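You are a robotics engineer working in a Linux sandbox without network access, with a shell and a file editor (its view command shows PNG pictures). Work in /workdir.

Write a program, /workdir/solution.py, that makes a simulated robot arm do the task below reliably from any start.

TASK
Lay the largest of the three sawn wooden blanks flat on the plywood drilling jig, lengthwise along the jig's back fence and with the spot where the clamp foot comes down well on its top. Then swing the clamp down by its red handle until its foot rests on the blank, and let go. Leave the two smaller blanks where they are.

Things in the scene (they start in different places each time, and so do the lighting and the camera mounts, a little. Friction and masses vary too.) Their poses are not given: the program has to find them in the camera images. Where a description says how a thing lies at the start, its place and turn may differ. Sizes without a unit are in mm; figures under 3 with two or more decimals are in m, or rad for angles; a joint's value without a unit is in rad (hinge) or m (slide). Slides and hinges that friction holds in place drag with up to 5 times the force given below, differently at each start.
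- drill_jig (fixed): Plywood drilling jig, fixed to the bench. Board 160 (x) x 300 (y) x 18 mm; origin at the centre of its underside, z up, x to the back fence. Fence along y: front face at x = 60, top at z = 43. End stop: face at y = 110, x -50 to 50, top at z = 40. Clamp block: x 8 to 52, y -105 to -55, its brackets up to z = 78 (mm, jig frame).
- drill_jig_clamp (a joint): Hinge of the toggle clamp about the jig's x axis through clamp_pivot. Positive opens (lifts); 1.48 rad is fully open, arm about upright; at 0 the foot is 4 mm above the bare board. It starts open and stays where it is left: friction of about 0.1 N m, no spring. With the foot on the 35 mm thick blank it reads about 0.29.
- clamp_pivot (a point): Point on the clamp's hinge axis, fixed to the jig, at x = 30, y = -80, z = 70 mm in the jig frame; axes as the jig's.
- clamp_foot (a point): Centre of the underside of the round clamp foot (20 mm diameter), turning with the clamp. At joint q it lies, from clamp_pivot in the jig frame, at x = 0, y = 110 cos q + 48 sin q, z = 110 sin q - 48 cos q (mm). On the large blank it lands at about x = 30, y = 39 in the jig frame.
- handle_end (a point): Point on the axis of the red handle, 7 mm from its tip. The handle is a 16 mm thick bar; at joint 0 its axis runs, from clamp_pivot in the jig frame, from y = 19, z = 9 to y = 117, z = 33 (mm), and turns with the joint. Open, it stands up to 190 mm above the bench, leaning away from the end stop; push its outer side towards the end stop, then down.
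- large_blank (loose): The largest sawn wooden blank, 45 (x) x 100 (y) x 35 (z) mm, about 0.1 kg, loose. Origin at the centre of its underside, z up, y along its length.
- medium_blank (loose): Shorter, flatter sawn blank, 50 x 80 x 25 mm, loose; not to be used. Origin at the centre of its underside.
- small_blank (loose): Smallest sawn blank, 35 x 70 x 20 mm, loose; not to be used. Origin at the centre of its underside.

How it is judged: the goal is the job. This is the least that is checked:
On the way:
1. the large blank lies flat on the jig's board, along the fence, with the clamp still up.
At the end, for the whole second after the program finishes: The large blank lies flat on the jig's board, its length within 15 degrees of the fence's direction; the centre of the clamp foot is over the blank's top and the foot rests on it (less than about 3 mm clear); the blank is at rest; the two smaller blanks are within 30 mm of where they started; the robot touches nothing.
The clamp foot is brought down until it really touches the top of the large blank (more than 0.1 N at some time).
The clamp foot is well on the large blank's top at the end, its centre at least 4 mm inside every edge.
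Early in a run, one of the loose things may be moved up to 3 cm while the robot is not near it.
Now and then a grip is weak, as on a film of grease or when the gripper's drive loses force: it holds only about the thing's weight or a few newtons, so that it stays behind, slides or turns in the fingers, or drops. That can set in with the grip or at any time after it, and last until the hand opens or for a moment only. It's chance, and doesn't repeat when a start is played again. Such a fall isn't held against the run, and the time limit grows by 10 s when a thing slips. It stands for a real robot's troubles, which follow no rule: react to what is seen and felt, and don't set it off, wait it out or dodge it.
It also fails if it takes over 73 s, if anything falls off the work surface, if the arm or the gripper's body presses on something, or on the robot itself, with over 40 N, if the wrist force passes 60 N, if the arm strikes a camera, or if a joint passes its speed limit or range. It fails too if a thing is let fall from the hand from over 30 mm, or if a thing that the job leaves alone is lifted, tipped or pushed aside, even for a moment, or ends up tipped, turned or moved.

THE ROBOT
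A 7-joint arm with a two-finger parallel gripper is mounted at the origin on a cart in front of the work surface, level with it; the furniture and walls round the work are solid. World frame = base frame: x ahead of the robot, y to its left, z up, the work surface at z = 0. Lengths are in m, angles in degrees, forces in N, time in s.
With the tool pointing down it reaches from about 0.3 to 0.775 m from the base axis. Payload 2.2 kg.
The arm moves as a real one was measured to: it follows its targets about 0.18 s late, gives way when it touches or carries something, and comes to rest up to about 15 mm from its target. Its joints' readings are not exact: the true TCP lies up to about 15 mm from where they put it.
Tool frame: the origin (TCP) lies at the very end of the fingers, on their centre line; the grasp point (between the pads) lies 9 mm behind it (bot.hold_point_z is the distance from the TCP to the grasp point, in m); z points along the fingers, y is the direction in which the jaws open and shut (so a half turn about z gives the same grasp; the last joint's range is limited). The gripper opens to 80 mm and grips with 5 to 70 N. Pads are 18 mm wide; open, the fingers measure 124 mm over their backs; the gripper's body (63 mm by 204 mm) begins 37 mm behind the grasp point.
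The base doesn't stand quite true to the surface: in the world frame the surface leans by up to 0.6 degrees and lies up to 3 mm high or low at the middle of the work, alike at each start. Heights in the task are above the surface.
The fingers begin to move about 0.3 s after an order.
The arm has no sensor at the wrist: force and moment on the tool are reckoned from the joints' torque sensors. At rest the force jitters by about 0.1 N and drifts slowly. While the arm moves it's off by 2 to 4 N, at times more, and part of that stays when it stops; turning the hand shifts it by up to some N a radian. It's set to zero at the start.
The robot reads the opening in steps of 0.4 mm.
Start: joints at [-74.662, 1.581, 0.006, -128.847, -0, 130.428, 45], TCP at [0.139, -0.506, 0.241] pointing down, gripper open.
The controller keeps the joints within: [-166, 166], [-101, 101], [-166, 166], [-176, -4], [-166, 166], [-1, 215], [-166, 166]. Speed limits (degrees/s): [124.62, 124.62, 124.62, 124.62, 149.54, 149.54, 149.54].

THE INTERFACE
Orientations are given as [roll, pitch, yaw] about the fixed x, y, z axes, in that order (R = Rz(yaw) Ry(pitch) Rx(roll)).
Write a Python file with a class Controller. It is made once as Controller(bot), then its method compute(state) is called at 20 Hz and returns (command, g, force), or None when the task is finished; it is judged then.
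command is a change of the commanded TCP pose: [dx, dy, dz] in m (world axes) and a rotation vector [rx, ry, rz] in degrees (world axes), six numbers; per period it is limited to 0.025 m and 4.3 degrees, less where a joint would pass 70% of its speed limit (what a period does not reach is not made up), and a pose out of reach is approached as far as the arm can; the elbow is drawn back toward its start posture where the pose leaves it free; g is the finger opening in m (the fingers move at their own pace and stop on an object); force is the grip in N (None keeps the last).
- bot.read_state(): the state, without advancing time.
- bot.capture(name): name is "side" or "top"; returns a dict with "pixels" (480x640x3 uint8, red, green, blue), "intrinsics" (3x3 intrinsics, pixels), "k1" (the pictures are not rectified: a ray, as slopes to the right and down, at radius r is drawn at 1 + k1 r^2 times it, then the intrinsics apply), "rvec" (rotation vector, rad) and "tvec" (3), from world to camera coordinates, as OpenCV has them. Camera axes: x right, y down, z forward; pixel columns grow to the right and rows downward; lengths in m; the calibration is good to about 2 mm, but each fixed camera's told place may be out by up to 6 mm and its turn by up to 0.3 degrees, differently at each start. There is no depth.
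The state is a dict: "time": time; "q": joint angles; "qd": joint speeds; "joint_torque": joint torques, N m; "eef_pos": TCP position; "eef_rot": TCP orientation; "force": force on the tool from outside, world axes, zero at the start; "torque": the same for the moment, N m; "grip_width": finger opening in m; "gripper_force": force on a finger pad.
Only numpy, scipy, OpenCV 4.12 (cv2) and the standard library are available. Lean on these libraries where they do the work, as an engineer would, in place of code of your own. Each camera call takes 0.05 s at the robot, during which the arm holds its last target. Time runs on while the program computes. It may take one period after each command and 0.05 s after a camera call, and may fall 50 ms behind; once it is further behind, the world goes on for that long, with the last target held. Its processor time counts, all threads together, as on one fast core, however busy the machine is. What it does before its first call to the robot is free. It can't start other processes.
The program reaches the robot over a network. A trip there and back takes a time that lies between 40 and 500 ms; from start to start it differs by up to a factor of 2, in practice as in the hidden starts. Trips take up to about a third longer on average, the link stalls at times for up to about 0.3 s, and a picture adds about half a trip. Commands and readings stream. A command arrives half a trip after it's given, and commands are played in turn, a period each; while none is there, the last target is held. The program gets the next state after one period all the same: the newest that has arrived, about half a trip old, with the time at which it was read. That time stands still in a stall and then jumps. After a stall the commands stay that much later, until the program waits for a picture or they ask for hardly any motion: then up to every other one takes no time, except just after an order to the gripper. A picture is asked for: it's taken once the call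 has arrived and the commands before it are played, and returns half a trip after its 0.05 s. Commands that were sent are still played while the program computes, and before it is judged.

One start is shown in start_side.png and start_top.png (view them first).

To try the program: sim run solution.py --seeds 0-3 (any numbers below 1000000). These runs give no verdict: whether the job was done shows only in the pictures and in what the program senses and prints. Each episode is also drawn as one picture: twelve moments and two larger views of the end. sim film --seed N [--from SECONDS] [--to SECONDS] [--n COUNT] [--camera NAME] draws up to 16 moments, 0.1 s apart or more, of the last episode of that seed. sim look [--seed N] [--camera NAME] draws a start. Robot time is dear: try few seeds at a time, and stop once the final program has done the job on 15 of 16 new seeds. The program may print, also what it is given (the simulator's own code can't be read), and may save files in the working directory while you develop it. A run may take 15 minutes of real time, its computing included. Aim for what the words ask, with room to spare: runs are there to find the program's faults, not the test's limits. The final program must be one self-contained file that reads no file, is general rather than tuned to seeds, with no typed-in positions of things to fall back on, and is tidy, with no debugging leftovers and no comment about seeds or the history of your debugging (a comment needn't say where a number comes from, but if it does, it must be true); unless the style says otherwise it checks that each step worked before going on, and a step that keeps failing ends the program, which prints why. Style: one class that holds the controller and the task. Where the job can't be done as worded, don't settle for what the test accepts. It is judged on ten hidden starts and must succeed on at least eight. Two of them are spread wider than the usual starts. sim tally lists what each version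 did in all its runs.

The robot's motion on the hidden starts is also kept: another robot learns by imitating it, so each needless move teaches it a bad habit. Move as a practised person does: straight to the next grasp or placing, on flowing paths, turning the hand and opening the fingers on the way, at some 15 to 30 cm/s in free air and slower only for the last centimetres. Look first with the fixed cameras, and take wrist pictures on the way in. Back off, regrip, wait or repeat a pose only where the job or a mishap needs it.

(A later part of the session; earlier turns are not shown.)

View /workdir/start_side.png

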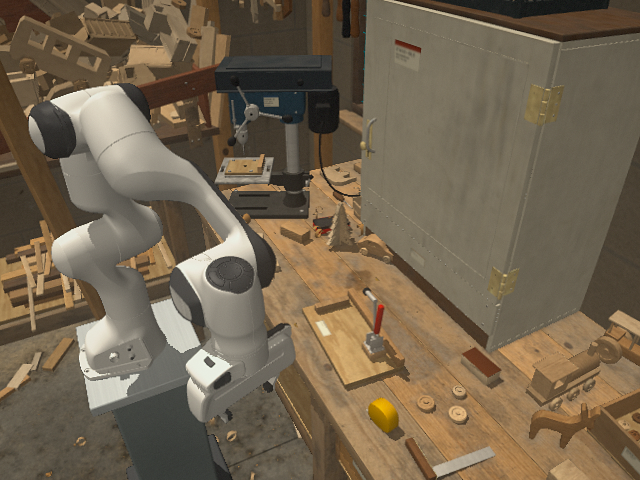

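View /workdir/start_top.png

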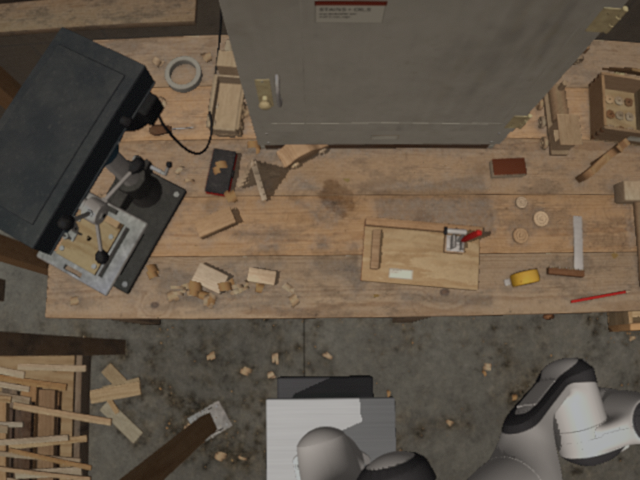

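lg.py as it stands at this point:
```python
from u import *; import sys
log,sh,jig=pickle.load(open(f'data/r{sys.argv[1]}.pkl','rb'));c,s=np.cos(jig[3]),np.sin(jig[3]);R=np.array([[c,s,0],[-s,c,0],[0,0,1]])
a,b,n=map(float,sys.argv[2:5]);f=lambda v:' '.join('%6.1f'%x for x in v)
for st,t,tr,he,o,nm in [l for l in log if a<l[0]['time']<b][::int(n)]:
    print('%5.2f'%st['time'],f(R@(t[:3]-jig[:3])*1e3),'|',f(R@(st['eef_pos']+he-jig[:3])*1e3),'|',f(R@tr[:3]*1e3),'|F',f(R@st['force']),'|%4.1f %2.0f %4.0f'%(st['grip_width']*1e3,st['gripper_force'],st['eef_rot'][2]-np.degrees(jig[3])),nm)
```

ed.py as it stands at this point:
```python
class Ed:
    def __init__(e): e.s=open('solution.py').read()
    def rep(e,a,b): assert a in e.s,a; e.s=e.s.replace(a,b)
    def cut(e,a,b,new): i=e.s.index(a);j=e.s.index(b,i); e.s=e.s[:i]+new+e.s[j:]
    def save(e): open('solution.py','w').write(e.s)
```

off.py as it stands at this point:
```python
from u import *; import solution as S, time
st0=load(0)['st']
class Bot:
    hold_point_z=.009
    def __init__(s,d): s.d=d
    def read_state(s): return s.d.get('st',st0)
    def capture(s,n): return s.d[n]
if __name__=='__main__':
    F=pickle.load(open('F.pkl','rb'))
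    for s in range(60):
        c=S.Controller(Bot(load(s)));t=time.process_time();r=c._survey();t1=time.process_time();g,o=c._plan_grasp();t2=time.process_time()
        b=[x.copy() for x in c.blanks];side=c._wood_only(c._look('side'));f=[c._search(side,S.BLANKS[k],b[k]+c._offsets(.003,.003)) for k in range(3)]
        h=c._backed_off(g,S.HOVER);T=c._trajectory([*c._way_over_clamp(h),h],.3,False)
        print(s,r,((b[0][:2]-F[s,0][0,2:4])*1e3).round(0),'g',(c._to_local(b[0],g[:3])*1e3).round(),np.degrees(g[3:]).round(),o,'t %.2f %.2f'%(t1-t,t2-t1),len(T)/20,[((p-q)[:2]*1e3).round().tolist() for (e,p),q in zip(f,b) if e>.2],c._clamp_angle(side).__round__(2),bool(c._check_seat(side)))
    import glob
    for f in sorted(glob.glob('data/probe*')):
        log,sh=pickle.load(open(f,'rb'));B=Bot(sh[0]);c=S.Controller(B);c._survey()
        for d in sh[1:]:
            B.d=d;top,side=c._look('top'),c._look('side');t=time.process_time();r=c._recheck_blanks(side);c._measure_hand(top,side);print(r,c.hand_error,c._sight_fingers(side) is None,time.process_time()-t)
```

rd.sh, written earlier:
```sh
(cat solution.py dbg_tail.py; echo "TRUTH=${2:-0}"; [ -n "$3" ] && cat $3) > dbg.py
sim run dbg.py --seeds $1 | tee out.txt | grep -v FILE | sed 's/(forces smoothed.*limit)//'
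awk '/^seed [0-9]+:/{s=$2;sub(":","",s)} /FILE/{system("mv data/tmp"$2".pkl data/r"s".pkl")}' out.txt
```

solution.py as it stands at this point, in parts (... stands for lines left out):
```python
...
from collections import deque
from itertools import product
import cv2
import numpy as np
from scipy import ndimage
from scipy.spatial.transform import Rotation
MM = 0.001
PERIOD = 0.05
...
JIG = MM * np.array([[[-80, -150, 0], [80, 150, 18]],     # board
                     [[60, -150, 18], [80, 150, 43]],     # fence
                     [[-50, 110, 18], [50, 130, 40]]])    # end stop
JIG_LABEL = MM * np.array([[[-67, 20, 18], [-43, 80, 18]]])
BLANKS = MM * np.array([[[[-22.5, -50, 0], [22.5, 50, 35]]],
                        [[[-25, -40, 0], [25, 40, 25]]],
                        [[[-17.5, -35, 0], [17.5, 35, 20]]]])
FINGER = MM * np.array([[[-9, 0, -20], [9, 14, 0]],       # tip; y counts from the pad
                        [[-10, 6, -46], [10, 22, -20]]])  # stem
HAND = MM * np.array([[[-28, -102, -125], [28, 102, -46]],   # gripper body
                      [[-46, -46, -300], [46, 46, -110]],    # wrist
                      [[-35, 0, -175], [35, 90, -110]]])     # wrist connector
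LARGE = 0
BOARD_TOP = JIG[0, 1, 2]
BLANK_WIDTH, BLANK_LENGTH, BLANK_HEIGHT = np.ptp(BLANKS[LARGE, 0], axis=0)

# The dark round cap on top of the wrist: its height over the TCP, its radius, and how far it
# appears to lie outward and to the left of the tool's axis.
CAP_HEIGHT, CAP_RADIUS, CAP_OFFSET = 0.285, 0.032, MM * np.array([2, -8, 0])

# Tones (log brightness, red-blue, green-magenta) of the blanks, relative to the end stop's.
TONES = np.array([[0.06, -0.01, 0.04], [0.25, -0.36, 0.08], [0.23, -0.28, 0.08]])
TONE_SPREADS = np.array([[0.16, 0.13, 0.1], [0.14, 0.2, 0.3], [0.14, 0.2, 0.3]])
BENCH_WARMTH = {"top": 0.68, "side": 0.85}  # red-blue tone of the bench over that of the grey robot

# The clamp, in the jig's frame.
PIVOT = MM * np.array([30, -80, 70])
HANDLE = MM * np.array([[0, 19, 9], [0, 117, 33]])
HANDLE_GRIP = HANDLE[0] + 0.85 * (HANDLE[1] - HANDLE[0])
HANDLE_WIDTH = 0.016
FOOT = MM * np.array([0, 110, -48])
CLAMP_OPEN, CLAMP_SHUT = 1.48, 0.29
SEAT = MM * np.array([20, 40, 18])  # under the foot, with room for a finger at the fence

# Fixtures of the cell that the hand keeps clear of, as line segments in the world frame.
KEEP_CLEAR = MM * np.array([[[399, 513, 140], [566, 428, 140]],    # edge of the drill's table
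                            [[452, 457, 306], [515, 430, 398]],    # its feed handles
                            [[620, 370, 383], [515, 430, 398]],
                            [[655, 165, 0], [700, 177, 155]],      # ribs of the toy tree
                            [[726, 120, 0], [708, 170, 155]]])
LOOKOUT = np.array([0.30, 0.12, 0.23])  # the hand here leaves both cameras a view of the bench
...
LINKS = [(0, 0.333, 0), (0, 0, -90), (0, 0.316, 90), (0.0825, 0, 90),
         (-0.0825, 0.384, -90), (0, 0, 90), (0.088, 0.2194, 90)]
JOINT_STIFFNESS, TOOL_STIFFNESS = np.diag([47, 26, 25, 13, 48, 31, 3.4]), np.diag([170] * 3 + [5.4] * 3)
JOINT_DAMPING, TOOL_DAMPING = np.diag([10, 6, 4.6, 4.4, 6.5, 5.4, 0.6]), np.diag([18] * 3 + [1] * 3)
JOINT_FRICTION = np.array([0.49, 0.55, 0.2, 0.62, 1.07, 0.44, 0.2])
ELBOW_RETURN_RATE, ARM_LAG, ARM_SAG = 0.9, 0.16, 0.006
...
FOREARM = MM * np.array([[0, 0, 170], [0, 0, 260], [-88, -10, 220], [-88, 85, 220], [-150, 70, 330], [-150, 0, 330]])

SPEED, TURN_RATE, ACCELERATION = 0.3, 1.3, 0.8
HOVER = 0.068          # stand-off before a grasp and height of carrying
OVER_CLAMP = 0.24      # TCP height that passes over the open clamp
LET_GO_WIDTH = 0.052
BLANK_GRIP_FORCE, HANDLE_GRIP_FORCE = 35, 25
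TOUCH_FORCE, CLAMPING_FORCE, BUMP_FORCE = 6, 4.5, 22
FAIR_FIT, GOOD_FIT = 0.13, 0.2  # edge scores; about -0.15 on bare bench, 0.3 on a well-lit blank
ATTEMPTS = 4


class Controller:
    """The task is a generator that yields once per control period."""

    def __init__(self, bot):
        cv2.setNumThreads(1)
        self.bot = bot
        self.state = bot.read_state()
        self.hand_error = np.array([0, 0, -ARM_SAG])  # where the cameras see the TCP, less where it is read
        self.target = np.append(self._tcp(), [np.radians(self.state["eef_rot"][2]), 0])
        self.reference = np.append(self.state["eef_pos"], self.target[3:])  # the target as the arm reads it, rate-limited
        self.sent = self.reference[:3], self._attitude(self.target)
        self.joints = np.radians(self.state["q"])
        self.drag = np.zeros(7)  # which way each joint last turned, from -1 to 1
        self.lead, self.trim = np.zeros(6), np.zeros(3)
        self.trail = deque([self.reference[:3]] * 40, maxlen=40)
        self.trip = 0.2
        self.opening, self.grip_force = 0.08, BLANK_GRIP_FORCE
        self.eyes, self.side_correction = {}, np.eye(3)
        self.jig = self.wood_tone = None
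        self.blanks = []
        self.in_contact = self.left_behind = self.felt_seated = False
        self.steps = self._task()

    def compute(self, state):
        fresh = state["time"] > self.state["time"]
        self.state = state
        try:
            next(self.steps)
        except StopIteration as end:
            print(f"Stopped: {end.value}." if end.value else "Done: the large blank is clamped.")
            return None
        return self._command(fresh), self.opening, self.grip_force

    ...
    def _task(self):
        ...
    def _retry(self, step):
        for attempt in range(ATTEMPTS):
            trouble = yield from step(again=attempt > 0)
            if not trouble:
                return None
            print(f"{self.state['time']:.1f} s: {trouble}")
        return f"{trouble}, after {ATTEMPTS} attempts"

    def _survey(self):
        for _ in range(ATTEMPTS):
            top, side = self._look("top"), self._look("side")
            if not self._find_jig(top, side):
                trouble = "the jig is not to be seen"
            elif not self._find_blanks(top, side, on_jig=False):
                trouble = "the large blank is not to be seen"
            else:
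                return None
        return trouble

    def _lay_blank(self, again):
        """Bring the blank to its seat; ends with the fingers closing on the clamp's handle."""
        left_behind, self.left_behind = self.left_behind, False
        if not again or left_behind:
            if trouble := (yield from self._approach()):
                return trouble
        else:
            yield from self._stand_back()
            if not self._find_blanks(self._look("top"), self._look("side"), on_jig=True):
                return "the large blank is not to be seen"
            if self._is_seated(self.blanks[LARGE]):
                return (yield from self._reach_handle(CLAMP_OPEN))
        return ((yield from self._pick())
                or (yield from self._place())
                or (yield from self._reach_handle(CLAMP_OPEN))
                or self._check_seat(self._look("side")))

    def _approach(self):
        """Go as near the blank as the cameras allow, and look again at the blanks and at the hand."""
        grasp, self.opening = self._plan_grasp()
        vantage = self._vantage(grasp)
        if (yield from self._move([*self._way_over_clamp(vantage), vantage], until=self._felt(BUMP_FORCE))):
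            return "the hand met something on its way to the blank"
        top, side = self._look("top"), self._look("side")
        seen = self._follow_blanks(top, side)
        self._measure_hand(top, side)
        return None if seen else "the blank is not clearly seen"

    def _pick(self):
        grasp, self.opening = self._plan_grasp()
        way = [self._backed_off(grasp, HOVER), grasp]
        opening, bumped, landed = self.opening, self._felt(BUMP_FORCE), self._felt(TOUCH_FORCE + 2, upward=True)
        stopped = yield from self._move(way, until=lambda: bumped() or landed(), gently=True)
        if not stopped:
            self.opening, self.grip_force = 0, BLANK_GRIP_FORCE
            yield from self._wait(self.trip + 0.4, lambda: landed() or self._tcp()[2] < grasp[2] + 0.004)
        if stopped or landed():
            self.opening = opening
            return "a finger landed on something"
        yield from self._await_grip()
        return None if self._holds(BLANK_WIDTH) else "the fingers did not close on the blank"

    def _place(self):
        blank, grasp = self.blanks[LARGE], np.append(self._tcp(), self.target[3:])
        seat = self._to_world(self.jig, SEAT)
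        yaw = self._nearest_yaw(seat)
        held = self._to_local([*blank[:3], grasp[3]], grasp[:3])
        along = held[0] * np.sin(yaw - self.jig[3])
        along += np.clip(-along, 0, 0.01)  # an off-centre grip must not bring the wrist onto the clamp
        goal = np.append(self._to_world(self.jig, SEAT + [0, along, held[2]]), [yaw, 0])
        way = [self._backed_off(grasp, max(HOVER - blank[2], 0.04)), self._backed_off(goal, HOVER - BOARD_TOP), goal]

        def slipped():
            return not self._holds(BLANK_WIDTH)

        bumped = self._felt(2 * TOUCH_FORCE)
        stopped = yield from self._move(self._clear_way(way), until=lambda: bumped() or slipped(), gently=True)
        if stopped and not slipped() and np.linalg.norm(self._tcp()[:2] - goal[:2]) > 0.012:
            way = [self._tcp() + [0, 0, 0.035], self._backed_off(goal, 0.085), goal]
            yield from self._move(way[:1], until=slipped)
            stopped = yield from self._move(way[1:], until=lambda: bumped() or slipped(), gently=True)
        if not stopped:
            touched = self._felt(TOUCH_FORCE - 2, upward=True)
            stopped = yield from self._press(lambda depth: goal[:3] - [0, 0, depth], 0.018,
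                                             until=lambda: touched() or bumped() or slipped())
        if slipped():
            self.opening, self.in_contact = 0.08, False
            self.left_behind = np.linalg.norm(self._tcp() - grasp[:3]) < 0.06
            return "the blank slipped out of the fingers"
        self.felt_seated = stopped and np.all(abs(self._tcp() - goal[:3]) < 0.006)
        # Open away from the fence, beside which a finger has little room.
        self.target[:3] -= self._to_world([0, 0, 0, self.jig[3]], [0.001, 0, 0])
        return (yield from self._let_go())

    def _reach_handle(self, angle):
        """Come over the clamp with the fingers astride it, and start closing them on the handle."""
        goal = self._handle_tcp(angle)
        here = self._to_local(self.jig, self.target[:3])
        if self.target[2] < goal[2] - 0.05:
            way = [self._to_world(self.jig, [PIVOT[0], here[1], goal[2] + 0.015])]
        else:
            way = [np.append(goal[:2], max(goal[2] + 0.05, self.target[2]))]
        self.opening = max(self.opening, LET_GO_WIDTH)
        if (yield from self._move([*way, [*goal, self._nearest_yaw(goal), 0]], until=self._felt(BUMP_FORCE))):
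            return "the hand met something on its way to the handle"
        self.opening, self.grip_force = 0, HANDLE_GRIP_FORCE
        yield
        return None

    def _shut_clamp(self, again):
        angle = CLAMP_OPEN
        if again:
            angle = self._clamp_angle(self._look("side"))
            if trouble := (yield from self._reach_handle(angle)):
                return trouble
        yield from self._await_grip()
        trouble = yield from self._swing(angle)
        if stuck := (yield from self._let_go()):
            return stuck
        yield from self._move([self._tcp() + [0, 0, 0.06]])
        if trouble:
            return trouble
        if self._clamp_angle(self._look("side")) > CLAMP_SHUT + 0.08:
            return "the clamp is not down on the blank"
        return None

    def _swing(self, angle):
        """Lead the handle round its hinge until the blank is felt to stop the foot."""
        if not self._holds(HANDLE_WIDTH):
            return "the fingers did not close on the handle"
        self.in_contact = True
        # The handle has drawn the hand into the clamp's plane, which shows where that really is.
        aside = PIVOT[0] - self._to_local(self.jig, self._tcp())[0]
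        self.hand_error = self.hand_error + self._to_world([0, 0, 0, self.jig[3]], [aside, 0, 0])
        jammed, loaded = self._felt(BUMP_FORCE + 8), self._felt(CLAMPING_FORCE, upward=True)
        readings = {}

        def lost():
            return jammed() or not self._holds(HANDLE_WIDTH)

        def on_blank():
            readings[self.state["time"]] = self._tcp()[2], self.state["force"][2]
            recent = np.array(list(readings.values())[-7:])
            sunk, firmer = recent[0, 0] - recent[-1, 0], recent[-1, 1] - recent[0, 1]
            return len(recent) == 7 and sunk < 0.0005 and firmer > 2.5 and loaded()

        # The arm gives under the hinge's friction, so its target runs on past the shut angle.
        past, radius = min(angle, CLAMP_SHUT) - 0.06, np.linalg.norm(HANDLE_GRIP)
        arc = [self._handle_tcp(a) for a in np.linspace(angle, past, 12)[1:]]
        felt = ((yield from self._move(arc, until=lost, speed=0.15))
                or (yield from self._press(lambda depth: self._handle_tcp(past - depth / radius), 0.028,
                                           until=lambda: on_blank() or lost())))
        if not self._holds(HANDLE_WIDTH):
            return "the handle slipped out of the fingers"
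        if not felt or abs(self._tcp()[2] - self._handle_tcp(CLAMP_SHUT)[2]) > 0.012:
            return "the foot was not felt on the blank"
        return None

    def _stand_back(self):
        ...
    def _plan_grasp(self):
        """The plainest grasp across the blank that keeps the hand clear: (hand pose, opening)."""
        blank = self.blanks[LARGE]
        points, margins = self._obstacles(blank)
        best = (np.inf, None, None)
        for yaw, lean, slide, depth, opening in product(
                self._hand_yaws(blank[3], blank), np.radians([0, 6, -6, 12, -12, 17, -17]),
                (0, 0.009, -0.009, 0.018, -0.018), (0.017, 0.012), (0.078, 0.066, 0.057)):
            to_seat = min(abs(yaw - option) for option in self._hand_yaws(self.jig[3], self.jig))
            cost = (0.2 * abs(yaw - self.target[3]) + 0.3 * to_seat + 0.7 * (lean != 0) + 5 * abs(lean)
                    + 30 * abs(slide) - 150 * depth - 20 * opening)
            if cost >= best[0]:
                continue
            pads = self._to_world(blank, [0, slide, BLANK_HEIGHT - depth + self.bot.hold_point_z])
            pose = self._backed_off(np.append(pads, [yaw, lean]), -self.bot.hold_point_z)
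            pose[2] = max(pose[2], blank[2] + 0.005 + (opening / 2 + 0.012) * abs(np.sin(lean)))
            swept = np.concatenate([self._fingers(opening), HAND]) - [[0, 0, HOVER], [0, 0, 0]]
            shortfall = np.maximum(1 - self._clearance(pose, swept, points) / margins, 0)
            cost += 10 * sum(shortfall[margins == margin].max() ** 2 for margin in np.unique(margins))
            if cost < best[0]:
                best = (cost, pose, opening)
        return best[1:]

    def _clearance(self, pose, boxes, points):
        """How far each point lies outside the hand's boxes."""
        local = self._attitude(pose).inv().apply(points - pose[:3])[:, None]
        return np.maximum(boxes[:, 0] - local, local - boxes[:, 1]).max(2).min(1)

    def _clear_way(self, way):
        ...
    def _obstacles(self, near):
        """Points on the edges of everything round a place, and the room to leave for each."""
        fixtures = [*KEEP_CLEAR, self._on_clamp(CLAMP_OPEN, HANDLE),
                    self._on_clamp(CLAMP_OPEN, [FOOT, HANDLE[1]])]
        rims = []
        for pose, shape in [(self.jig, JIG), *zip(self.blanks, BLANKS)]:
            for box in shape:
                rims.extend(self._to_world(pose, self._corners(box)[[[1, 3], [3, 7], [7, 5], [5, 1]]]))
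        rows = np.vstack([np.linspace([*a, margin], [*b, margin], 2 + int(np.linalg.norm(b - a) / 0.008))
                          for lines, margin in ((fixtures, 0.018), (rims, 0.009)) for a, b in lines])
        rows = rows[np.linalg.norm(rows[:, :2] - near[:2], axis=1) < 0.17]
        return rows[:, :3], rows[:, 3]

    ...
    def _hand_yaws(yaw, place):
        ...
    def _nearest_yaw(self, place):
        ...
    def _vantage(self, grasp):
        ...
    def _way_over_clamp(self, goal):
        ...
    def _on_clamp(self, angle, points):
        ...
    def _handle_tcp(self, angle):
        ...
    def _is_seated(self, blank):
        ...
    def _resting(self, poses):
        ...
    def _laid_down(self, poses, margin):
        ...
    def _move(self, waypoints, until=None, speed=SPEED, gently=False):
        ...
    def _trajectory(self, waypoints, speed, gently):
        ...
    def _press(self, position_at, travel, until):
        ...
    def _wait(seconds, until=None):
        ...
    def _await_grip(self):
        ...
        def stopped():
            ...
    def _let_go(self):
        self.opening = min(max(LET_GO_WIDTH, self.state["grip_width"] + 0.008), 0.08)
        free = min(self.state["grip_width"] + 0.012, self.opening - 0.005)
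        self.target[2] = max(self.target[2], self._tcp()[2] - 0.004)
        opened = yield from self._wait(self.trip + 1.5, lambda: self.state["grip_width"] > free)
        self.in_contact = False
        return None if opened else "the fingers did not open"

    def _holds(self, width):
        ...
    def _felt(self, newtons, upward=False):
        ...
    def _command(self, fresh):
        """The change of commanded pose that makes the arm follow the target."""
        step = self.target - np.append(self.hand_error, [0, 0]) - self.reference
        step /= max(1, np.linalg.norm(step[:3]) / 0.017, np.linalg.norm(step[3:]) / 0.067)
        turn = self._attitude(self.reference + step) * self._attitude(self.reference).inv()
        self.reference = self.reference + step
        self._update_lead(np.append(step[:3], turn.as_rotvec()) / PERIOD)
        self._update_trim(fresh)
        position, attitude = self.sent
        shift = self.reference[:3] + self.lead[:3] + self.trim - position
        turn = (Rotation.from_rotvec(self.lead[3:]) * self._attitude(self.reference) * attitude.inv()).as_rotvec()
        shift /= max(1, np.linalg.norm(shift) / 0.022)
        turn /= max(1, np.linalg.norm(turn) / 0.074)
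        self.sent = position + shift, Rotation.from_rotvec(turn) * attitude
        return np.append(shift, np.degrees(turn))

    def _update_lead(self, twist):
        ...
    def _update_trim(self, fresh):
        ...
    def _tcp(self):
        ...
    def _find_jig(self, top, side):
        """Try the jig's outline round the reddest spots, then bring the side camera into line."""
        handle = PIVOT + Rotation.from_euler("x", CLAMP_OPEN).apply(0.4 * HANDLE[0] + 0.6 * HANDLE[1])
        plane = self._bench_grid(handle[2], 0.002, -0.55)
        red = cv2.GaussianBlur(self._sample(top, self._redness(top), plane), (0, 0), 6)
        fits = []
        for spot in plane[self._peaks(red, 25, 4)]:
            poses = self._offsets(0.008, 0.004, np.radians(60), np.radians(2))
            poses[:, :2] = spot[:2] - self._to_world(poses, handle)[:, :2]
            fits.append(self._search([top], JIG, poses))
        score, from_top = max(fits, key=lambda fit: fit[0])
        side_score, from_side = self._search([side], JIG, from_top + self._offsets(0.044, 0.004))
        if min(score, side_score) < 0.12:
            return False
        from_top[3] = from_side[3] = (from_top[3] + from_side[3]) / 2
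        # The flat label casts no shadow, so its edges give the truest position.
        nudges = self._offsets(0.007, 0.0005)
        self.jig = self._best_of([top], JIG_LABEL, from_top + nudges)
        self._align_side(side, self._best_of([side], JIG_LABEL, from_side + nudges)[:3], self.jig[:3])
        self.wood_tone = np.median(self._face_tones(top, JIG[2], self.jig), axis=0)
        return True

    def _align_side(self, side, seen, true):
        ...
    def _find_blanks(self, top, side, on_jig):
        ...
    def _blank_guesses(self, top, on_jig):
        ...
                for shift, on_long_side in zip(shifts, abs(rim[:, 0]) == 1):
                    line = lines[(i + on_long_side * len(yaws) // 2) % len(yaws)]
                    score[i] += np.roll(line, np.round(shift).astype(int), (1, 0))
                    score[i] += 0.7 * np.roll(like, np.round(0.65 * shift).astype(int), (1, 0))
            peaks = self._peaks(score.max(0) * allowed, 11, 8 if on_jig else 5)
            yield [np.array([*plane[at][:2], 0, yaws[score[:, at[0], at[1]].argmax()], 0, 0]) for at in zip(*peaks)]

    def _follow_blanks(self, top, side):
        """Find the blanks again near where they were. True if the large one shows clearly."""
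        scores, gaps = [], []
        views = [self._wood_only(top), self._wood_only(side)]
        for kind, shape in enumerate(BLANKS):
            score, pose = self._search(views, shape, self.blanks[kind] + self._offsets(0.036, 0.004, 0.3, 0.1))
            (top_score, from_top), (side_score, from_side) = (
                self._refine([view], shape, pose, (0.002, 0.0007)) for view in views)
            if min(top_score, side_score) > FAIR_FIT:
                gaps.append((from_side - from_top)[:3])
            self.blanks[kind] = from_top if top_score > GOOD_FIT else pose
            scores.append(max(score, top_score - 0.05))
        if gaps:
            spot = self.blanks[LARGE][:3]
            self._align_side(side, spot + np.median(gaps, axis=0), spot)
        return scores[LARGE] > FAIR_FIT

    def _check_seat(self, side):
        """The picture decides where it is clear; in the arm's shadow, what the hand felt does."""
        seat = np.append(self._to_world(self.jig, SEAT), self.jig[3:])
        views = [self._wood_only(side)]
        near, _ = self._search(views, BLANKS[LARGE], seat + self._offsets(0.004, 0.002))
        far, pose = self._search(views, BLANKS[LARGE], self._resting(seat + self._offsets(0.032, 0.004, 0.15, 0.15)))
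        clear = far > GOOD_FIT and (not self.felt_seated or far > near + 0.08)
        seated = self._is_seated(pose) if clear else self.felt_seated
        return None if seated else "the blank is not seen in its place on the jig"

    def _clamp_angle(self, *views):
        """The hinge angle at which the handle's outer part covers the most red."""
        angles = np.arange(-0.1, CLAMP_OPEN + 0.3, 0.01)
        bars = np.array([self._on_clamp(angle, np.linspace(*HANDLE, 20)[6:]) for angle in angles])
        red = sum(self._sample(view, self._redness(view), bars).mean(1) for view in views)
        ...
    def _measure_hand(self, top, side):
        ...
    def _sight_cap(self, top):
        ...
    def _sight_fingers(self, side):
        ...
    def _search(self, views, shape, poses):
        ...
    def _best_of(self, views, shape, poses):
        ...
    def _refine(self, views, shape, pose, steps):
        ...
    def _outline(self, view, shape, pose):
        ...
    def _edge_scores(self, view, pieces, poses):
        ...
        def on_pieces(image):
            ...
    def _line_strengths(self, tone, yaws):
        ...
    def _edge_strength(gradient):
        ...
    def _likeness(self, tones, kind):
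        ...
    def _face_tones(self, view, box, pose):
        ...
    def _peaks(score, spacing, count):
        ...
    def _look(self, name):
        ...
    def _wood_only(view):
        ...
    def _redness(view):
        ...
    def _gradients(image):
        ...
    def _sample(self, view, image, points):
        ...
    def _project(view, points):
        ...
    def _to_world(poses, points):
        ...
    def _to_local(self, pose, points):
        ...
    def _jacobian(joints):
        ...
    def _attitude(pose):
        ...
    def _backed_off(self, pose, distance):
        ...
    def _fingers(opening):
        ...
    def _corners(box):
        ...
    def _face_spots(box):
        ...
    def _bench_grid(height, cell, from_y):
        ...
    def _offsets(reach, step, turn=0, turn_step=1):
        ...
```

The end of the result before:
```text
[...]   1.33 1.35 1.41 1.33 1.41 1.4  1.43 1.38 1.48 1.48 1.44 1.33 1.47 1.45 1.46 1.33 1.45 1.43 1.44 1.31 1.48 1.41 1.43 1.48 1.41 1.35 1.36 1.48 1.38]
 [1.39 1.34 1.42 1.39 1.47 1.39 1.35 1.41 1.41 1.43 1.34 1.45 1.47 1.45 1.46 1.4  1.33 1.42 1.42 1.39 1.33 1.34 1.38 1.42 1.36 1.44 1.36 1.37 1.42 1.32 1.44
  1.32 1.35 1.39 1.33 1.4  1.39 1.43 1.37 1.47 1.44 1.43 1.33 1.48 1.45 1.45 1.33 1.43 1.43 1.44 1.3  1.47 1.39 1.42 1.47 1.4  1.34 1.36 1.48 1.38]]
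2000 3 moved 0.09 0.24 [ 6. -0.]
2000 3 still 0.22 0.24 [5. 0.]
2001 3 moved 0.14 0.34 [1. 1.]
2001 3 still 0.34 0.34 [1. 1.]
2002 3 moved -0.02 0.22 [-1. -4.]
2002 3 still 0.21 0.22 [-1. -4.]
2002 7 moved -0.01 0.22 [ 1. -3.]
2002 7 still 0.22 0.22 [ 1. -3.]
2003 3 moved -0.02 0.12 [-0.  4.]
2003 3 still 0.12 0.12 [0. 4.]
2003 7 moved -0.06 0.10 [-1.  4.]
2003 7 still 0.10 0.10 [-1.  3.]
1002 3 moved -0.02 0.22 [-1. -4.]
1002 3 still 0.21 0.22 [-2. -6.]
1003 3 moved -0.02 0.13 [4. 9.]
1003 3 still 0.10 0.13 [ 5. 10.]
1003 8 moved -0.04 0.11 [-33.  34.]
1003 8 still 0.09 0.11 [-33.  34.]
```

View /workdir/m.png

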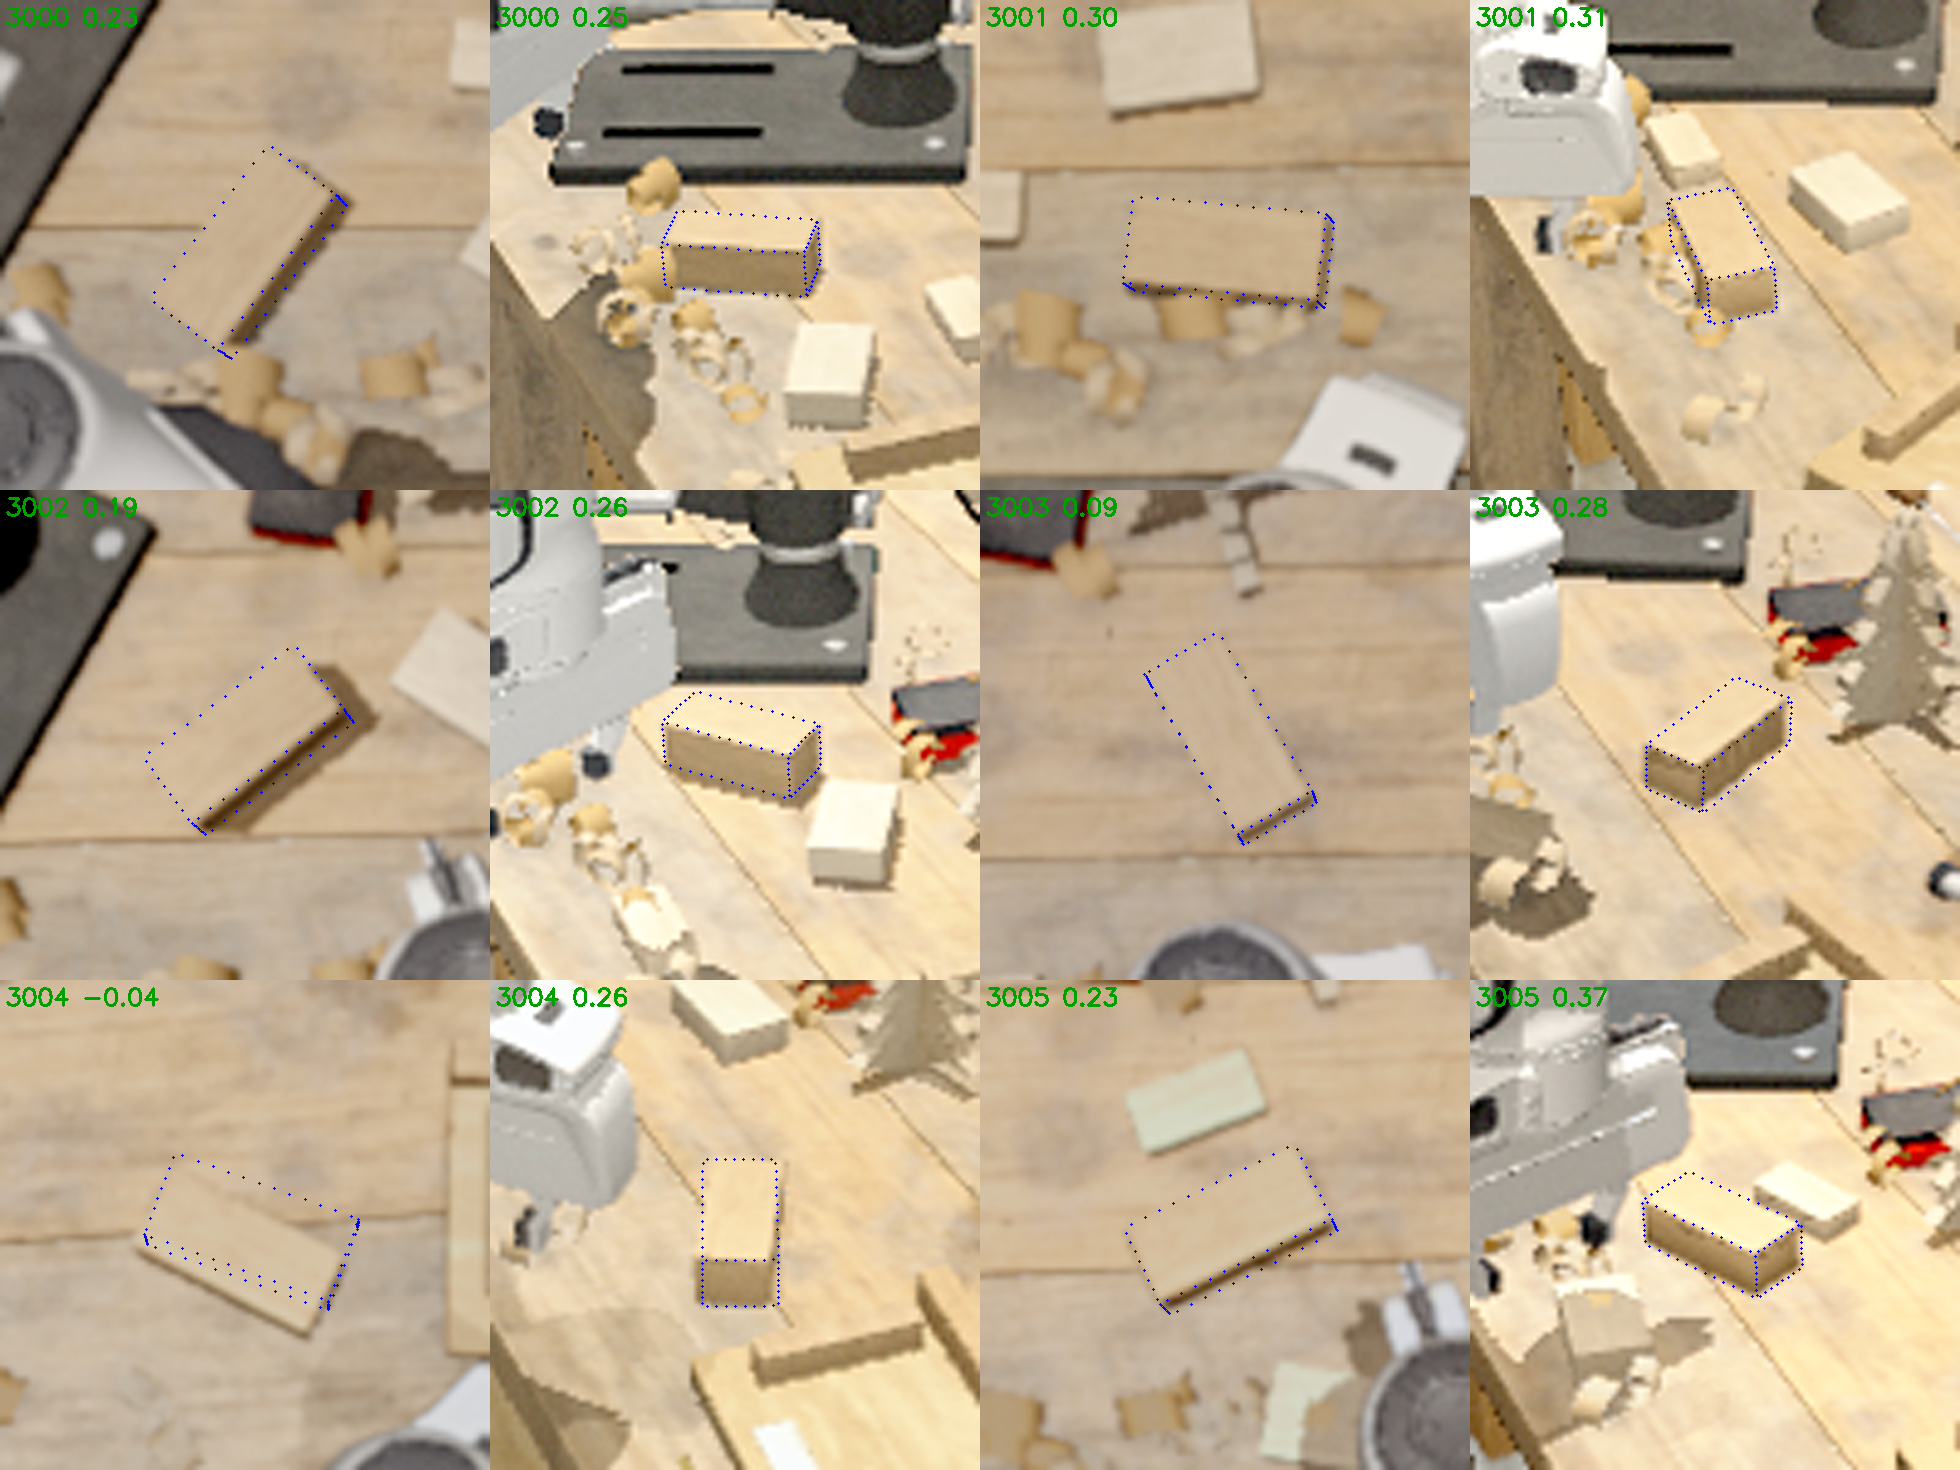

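```bash
cd /workdir; python3 lg.py 5 5.7 6.3 2; python3 lg.py 3 9.2 10.8 3; python3 - <<'E'
from ed import Ed
e=Ed()
e.rep("MM * np.array([2, -8, 0])","MM * np.array([0, -9, 0])")
e.rep("[20, 40, 18]","[20, 38, 18]")
e.rep("(0.017, 0.012)","(0.015, 0.011)")
e.rep("self.jig = self.wood_tone = None","self.jig = self.clamp = self.wood_tone = None")
e.rep('''            else:
                return None
        return trouble''','''            else:
                self.clamp = self._clamp_angle(top, side)
                return None
        return trouble''')
e.rep("self._on_clamp(CLAMP_OPEN,","self._on_clamp(self.clamp,")
e.rep("_reach_handle(CLAMP_OPEN)","_reach_handle()");e.rep("def _reach_handle(self, angle)","def _reach_handle(self)")
e.rep("goal = self._handle_tcp(angle)","goal = self._handle_tcp(self.clamp)")
e.rep('''            if not self._find_blanks(self._look("top"), self._look("side"), on_jig=True):''','''            top, side = self._look("top"), self._look("side")
            self.clamp = self._clamp_angle(top, side)
            if not self._find_blanks(top, side, on_jig=True):''')
e.cut("    def _shut_clamp","        \"\"\"Lead the",'''    def _shut_clamp(self, again):
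        if again and (trouble := (yield from self._reach_handle())):
            return trouble
        yield from self._await_grip()
        trouble = yield from self._swing()
        if stuck := (yield from self._let_go()):
            return stuck
        yield from self._move([self.target[:3] + [0, 0, 0.06]])
        self.clamp = self._clamp_angle(self._look("side"))
        if self.clamp < CLAMP_SHUT - 0.18:
            return "the foot has gone past the blank"
        return trouble or ("the clamp is not down on the blank" if self.clamp > CLAMP_SHUT + 0.12 else None)

    def _swing(self):
''')
e.rep("min(angle, CLAMP_SHUT)","min(self.clamp, CLAMP_SHUT)");e.rep("np.linspace(angle, past","np.linspace(self.clamp, past")
e.rep('''Rotation.from_euler("x", CLAMP_OPEN).apply(0.4''','''Rotation.from_euler("x", CLAMP_OPEN - 0.1).apply(0.4''')
e.rep("self._offsets(0.008, 0.004, np.radians(60)","self._offsets(0.012, 0.004, np.radians(60)")
e.cut("        seen = self._follow_blanks","    def _pick",'''        settled = self._follow_blanks(top, side)
        self._measure_hand(top, side)
        if settled:
            return None
        # Until the hand is over it the blank may yet be moved, so glance at it once more from there.
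        grasp, self.opening = self._plan_grasp()
        if (yield from self._move([self._backed_off(grasp, HOVER)], until=self._felt(BUMP_FORCE))):
            return "the hand met something on its way to the blank"
        return None if self._glance(self._look("side")) else "the blank is no longer where it was"

''')
e.rep("        way = [self._backed_off(grasp, HOVER), grasp]\n","""        hovering = np.linalg.norm((self.target - grasp)[:3]) < 1.5 * HOVER
        way = [self._backed_off(grasp, 0.05 if hovering else HOVER), grasp]
""")
e.cut("    def _follow_blanks","    def _check_seat",'''    def _follow_blanks(self, top, side):
        """Find the blanks again near where they were. True if the large one has clearly been moved."""
        views, gaps, before = [self._wood_only(top), self._wood_only(side)], [], self.blanks[LARGE]
        for kind, shape in enumerate(BLANKS):
            score, pose = self._search(views, shape, self.blanks[kind] + self._offsets(0.036, 0.004, 0.1, 0.1))
            (top_score, from_top), (side_score, from_side) = (
                self._refine([view], shape, pose, (0.002, 0.0007)) for view in views)
            if min(top_score, side_score) > FAINT_FIT and score > FAIR_FIT:
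                gaps.append((from_side - from_top)[:3])
                self.blanks[kind] = from_top if top_score > FAIR_FIT else pose
        if gaps:
            self._align_side(side, before[:3] + np.median(gaps, axis=0), before[:3])
        return np.linalg.norm((self.blanks[LARGE] - before)[:2]) > 0.01

    def _glance(self, side):
        """Follow any blank that has just been moved. False if the large one has gone out of sight."""
        views = [self._wood_only(side)]
        for kind, shape in enumerate(BLANKS):
            here, _ = self._refine(views, shape, self.blanks[kind], (0.001,))
            there, pose = self._search(views, shape, self.blanks[kind] + self._offsets(0.03, 0.003))
            if there > max(here + 0.06, FAIR_FIT if kind == LARGE else GOOD_FIT):
                self.blanks[kind] = pose
            elif kind == LARGE and there > here + 0.1:
                return False
        return True

''')
e.rep("FAIR_FIT, GOOD_FIT = 0.13, 0.2  # edge scores; about -0.15 on bare bench, 0.3 on a well-lit blank","FAINT_FIT, FAIR_FIT, GOOD_FIT = 0.06, 0.15, 0.2  # edge scores; a well-lit blank gives about 0.3")
e.cut("        held = self._to_local([*blank","        way = [self._backed_off(grasp, max",'''        held = self._to_local([*blank[:3], grasp[3]], grasp[:3])
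        along = max(held[0] * np.sin(yaw - self.jig[3]), self._least_along())
''')
e.cut("            to_seat = min(","            if cost >= best",'''            seat_yaw = min(seat_yaws, key=lambda option: abs(option - yaw))
            along = slide * np.sin(yaw - blank[3]) * np.sin(seat_yaw - self.jig[3])
            cost = (0.2 * abs(yaw - self.target[3]) + 0.3 * abs(seat_yaw - yaw)
                    + 0.7 * (lean != 0) + 5 * abs(lean) + 30 * abs(slide) - 200 * depth - 20 * opening
                    + (max(least_along - along, 0) / 0.008) ** 3)
''')
e.rep("        best = (np.inf, None, None)\n","        seat_yaws, least_along = self._hand_yaws(self.jig[3], self._to_world(self.jig, SEAT)), self._least_along()\n        best = (np.inf, None, None)\n")
e.rep("    def _clearance(",'''    def _least_along(self):
        """How far from the seat towards the end stop the hand must stay for the wrist to clear the foot."""
        return self._to_local(self.jig, self._on_clamp(self.clamp, FOOT))[1] + HAND[1, 1, 0] + 0.009 - SEAT[1]

    def _clearance(''')
e.rep("        self._update_trim(fresh)\n","        self.trim *= np.exp(-np.linalg.norm(step[:3]) / 0.15)  # what was learnt holds only locally\n        self._update_trim(fresh)\n")
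e.rep("        self.target[2] = max(self.target[2], self._tcp()[2] - 0.004)\n","        self.target[:3] = np.clip(self.target[:3], self._tcp() - 0.003, self._tcp() + 0.003)\n")
e.rep("        self.target[:3] -= self._to_world([0, 0, 0, self.jig[3]], [0.001, 0, 0])","        self.target[:2] = self._to_world([*self._tcp(), self.jig[3]], [-0.002, 0, 0])[:2]")
e.save()
E
OMP_NUM_THREADS=1 python3 -c "
from off import *
for s in range(60):
    c=S.Controller(Bot(load(s)));assert not c._survey();g,o=c._plan_grasp();c.target=g;y=c._nearest_yaw(c.jig);h=c._to_local([*c.blanks[0][:3],g[3]],g[:3])[0]*np.sin(y-c.jig[3])
    K=np.vstack([np.linspace(a,b,30) for a,b in S.KEEP_CLEAR]);k=c._clearance(g,S.HAND-[[0,0,.068],[0,0,0]],K).min()
    if g[4] or c._least_along()-h>.005 or k<.02: print(s,np.degrees(g[3:]).round(),o,round(h*1e3),round(c._least_along()*1e3),round(k*1e3))
"; bash rd.sh 1,5,9,37,39,49 1
```

```text
 5.73  -76.2  397.8   26.2 |  -76.8  399.5   52.3 |   -0.5   -2.0   -0.3 |F    3.2   -3.1    0.3 |66.0  0  -67 _pick_move
 5.83  -76.2  397.8   22.4 |  -77.3  398.8   42.3 |   -0.5   -2.2   -0.4 |F    1.3   -3.6    0.3 |66.0  0  -67 _pick_move
 5.94  -77.5  398.5   45.4 |  -75.7  398.7   39.7 |   -0.5   -2.3   -0.4 |F    0.1   -1.8    8.8 |66.0  4  -67 _stand_back_move
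 6.03  -77.5  398.5   59.0 |  -74.5  398.9   39.8 |   -0.8   -2.5   -0.4 |F   -0.5   -1.9   12.6 |66.0  6  -67 _stand_back_move
 6.14  -78.2  398.2   79.6 |  -73.8  399.0   39.9 |   -1.1   -2.7   -0.4 |F    0.5   -1.9   10.6 |66.0  5  -67 _stand_back_move
 6.24  -84.5  395.6   97.3 |  -74.8  398.8   40.4 |   -1.5   -2.9   -0.4 |F    2.4   -1.7   -0.5 |66.0  0  -67 _stand_back_move
 9.24   20.0   40.0   42.6 |   22.4   42.4   73.6 |    1.2    0.8    0.4 |F   -3.6   -2.5   -1.9 |44.9 35   89 _place_move
 9.38   20.0   40.0   37.1 |   20.8   40.8   60.6 |    1.3    1.3    0.2 |F   -4.0   -1.7   -3.7 |44.9 35   89 _place_move
 9.54   20.0   40.0   34.3 |   20.7   42.7   47.0 |    1.2    1.2    0.2 |F   -2.8   -1.9   -2.4 |44.9 35   89 _place_press
 9.69   20.0   40.0   30.5 |   20.9   44.1   38.5 |    1.2    1.2    0.2 |F   -2.8   -1.7   -2.7 |44.9 35   90 _place_press
 9.84   19.0   40.0   30.7 |   21.2   44.3   34.7 |    1.2    1.2    0.2 |F   -7.7    0.6    4.4 |44.9 40   90 _place_let_go_let_go_wait
 9.99   19.0   40.0   30.7 |   21.2   44.2   34.7 |    1.2    1.2    0.2 |F   -7.5    0.7    4.8 |44.9 39   90 _place_let_go_let_go_wait
10.12   19.0   40.0   30.7 |   21.2   44.1   34.7 |    1.2    1.2    0.2 |F   -6.2    0.8    4.4 |44.9 38   90 _place_let_go_let_go_wait
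10.28   19.0   40.0   30.7 |   21.0   44.0   34.7 |    1.2    1.2    0.2 |F   -4.4   -0.2    2.6 |44.9 37   90 _place_let_go_let_go_wait
10.42   19.1   40.0   32.7 |   19.0   43.9   34.7 |    1.3    1.0   -0.1 |F   -9.2    1.2    3.9 |49.4  4   90 _reach_handle_move
10.59   20.4   40.0   50.4 |   17.2   43.9   34.8 |    1.6    0.1   -0.9 |F   -6.9    0.7    2.5 |52.8  2   90 _reach_handle_move
10.74   23.1   40.0   85.9 |   17.2   43.9   34.9 |    2.0   -0.7   -1.3 |F   -6.6    0.5    1.9 |52.8  2   90 _reach_handle_move
0 [-35.  17.] 0.078 0 4 15
7 [-68.  12.] 0.078 -9 1 3
17 [50.  0.] 0.078 0 1 13
21 [-28.   0.] 0.078 9 9 17
22 [-53.  17.] 0.078 0 5 11
23 [59.  0.] 0.078 0 1 14
29 [79.  0.] 0.078 9 11 20
34 [219.   0.] 0.078 18 10 20
37 [-7. 17.] 0.078 18 1 2
49 [ 9. 17.] 0.078 18 -1 8
57 [-69.   0.] 0.078 9 7 18
seed 1: stopped at 7.32 s: the program stopped with an error, or used up its computing time (7.32 s, 0.68 s of it while the program computed)
  peaks : {'wrist_N': 1.38, 'joint_speed': 0.47}
  printed:
    Traceback (most recent call last):
      File "/workdir/dbg.py", line 952, in compute
        r=super().compute(st); g=s.steps; names=[]
      File "/workdir/dbg.py", line 110, in compute
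        next(self.steps)
        ~~~~^^^^^^^^^^^^
      File "/workdir/dbg.py", line 932, in _task
        r=yield from super()._task()
          ^^^^^^^^^^^^^^^^^^^^^^^^^^
      File "/workdir/dbg.py", line 120, in _task
        or (yield from self._retry(self._lay_blank))
            ^^^^^^^^^^^^^^^^^^^^^^^^^^^^^^^^^^^^^^^
      File "/workdir/dbg.py", line 125, in _retry
        trouble = yield from step(again=attempt > 0)
                  ^^^^^^^^^^^^^^^^^^^^^^^^^^^^^^^^^^
      File "/workdir/dbg.py", line 158, in _lay_blank
        or (yield from self._place())
            ^^^^^^^^^^^^^^^^^^^^^^^^
      File "/workdir/dbg.py", line 200, in _place
        way = [self._backed_off(grasp, max(HOVER - blank[2], 0.04)), self._backed_off(goal, HOVER - BOARD_TOP), goal]
                                                                                      ^^^^
    NameError: name 'goal' is not defined
    angle 1.35
    grasp [437.9 270.1  20. ] [83.2  0. ] 0.078
    follow True ['0.30', '0.31'] [[22, -10, 1], [1, 0, 0], [0, 0, 0]] cap/fing True True
    hand [-9.4 11.4 -5.3] trip 0.20
    grasp [459.7 260.1  20. ] [84.  0.] 0.078
seed 5: stopped at 8.03 s: the program stopped with an error, or used up its computing time (8.03 s, 0.68 s of it while the program computed)
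  peaks : {'wrist_N': 1.35, 'joint_speed': 0.46}
  printed:
    Traceback (most recent call last):
      File "/workdir/dbg.py", line 952, in compute
        r=super().compute(st); g=s.steps; names=[]
      File "/workdir/dbg.py", line 110, in compute
        next(self.steps)
        ~~~~^^^^^^^^^^^^
      File "/workdir/dbg.py", line 932, in _task
        r=yield from super()._task()
          ^^^^^^^^^^^^^^^^^^^^^^^^^^
      File "/workdir/dbg.py", line 120, in _task
        or (yield from self._retry(self._lay_blank))
            ^^^^^^^^^^^^^^^^^^^^^^^^^^^^^^^^^^^^^^^
      File "/workdir/dbg.py", line 125, in _retry
        trouble = yield from step(again=attempt > 0)
                  ^^^^^^^^^^^^^^^^^^^^^^^^^^^^^^^^^^
      File "/workdir/dbg.py", line 158, in _lay_blank
        or (yield from self._place())
            ^^^^^^^^^^^^^^^^^^^^^^^^
      File "/workdir/dbg.py", line 200, in _place
        way = [self._backed_off(grasp, max(HOVER - blank[2], 0.04)), self._backed_off(goal, HOVER - BOARD_TOP), goal]
                                                                                      ^^^^
    NameError: name 'goal' is not defined
    angle 1.39
    grasp [526.  218.1  20. ] [-65.2   0. ] 0.066
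    follow False ['0.23', '0.37'] [[0, 1, 0], [1, 1, 2], [1, 1, -2]] cap/fing True True
    hand [-7.1  6.6 -3.5] trip 0.23
    grasp [526.  218.8  20. ] [-65.2   0. ] 0.066
    grasp [499.7 232.8  20. ] [-68.3   0. ] 0.078
seed 9: stopped at 6.97 s: the program stopped with an error, or used up its computing time (6.97 s, 0.58 s of it while the program computed)
  peaks : {'wrist_N': 1.38, 'joint_speed': 0.52}
  printed:
    Traceback (most recent call last):
      File "/workdir/dbg.py", line 952, in compute
        r=super().compute(st); g=s.steps; names=[]
      File "/workdir/dbg.py", line 110, in compute
        next(self.steps)
        ~~~~^^^^^^^^^^^^
      File "/workdir/dbg.py", line 932, in _task
        r=yield from super()._task()
          ^^^^^^^^^^^^^^^^^^^^^^^^^^
      File "/workdir/dbg.py", line 120, in _task
        or (yield from self._retry(self._lay_blank))
            ^^^^^^^^^^^^^^^^^^^^^^^^^^^^^^^^^^^^^^^
      File "/workdir/dbg.py", line 125, in _retry
        trouble = yield from step(again=attempt > 0)
                  ^^^^^^^^^^^^^^^^^^^^^^^^^^^^^^^^^^
      File "/workdir/dbg.py", line 158, in _lay_blank
        or (yield from self._place())
            ^^^^^^^^^^^^^^^^^^^^^^^^
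      File "/workdir/dbg.py", line 200, in _place
        way = [self._backed_off(grasp, max(HOVER - blank[2], 0.04)), self._backed_off(goal, HOVER - BOARD_TOP), goal]
                                                                                      ^^^^
    NameError: name 'goal' is not defined
    angle 1.42
    grasp [580.5 266.1  20. ] [78.  0.] 0.078
    follow True ['0.25', '0.26'] [[19, 9, -2], [0, 0, 0], [-3, -1, 2]] cap/fing True True
    hand [ 3.5  8.1 -4.9] trip 0.13
    grasp [599.2 274.8  20. ] [75.7  0. ] 0.078
seed 37: stopped at 7.37 s: the program stopped with an error, or used up its computing time (7.37 s, 0.62 s of it while the program computed)
  peaks : {'wrist_N': 1.7, 'joint_speed': 0.65}
  printed:
    Traceback (most recent call last):
      File "/workdir/dbg.py", line 952, in compute
        r=super().compute(st); g=s.steps; names=[]
      File "/workdir/dbg.py", line 110, in compute
        next(self.steps)
        ~~~~^^^^^^^^^^^^
      File "/workdir/dbg.py", line 932, in _task
        r=yield from super()._task()
          ^^^^^^^^^^^^^^^^^^^^^^^^^^
      File "/workdir/dbg.py", line 120, in _task
        or (yield from self._retry(self._lay_blank))
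            ^^^^^^^^^^^^^^^^^^^^^^^^^^^^^^^^^^^^^^^
      File "/workdir/dbg.py", line 125, in _retry
        trouble = yield from step(again=attempt > 0)
                  ^^^^^^^^^^^^^^^^^^^^^^^^^^^^^^^^^^
      File "/workdir/dbg.py", line 158, in _lay_blank
        or (yield from self._place())
            ^^^^^^^^^^^^^^^^^^^^^^^^
      File "/workdir/dbg.py", line 200, in _place
        way = [self._backed_off(grasp, max(HOVER - blank[2], 0.04)), self._backed_off(goal, HOVER - BOARD_TOP), goal]
                                                                                      ^^^^
    NameError: name 'goal' is not defined
    angle 1.41
    grasp [403.2 424.2  20.4] [-7.5 17. ] 0.078
    follow True ['0.28', '0.32'] [[-18, -12, 0], [1, 1, 1], [1, 1, 1]] cap/fing True True
    hand [-2.8  6.4 -6.3] trip 0.14
    grasp [394.1 411.1  20.4] [-7.5 17. ] 0.078
seed 39: stopped at 7.37 s: the program stopped with an error, or used up its computing time (7.37 s, 0.52 s of it while the program computed)
  peaks : {'wrist_N': 2.78, 'joint_speed': 0.69}
  printed:
    Traceback (most recent call last):
      File "/workdir/dbg.py", line 952, in compute
        r=super().compute(st); g=s.steps; names=[]
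      File "/workdir/dbg.py", line 110, in compute
        next(self.steps)
        ~~~~^^^^^^^^^^^^
      File "/workdir/dbg.py", line 932, in _task
        r=yield from super()._task()
          ^^^^^^^^^^^^^^^^^^^^^^^^^^
      File "/workdir/dbg.py", line 120, in _task
        or (yield from self._retry(self._lay_blank))
            ^^^^^^^^^^^^^^^^^^^^^^^^^^^^^^^^^^^^^^^
      File "/workdir/dbg.py", line 125, in _retry
        trouble = yield from step(again=attempt > 0)
                  ^^^^^^^^^^^^^^^^^^^^^^^^^^^^^^^^^^
      File "/workdir/dbg.py", line 158, in _lay_blank
        or (yield from self._place())
            ^^^^^^^^^^^^^^^^^^^^^^^^
      File "/workdir/dbg.py", line 200, in _place
        way = [self._backed_off(grasp, max(HOVER - blank[2], 0.04)), self._backed_off(goal, HOVER - BOARD_TOP), goal]
                                                                                      ^^^^
    NameError: name 'goal' is not defined
    angle 1.46
    grasp [431.8 249.8  20. ] [2.5 0. ] 0.057
    follow False ['0.33', '0.35'] [[-1, 1, 1], [0, 1, 0], [-1, 1, -1]] cap/fing True True
    hand [-1.8  3.8 -4.4] trip 0.14
    grasp [431.1 250.4  20. ] [3.2 0. ] 0.057
    grasp [431.1 220.4  20. ] [2.4 0. ] 0.078
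seed 49: stopped at 7.29 s: the program stopped with an error, or used up its computing time (7.29 s, 0.55 s of it while the program computed)
  peaks : {'wrist_N': 1.64, 'joint_speed': 0.58}
  printed:
    Traceback (most recent call last):
      File "/workdir/dbg.py", line 952, in compute
        r=super().compute(st); g=s.steps; names=[]
      File "/workdir/dbg.py", line 110, in compute
        next(self.steps)
        ~~~~^^^^^^^^^^^^
      File "/workdir/dbg.py", line 932, in _task
        r=yield from super()._task()
          ^^^^^^^^^^^^^^^^^^^^^^^^^^
      File "/workdir/dbg.py", line 120, in _task
        or (yield from self._retry(self._lay_blank))
            ^^^^^^^^^^^^^^^^^^^^^^^^^^^^^^^^^^^^^^^
      File "/workdir/dbg.py", line 125, in _retry
        trouble = yield from step(again=attempt > 0)
                  ^^^^^^^^^^^^^^^^^^^^^^^^^^^^^^^^^^
      File "/workdir/dbg.py", line 158, in _lay_blank
        or (yield from self._place())
            ^^^^^^^^^^^^^^^^^^^^^^^^
      File "/workdir/dbg.py", line 200, in _place
        way = [self._backed_off(grasp, max(HOVER - blank[2], 0.04)), self._backed_off(goal, HOVER - BOARD_TOP), goal]
                                                                                      ^^^^
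    NameError: name 'goal' is not defined
    angle 1.43
    grasp [456.2 387.3  20.4] [ 8.5 17. ] 0.078
    follow True ['0.27', '0.34'] [[0, 21, 0], [1, 0, 2], [1, 0, 1]] cap/fing True True
    hand [-3.   3.2 -1.2] trip 0.13
    grasp [456.2 408.7  20.4] [ 8.4 17. ] 0.078
seed 1 drawn, picture: /workdir/pics/film_26_1.png
seed 5 drawn, picture: /workdir/pics/film_26_5.png
seed 9 drawn, picture: /workdir/pics/film_26_9.png
seed 37 drawn, picture: /workdir/pics/film_26_37.png
seed 39 drawn, picture: /workdir/pics/film_26_39.png
seed 49 drawn, picture: /workdir/pics/film_26_49.png
6 run
```

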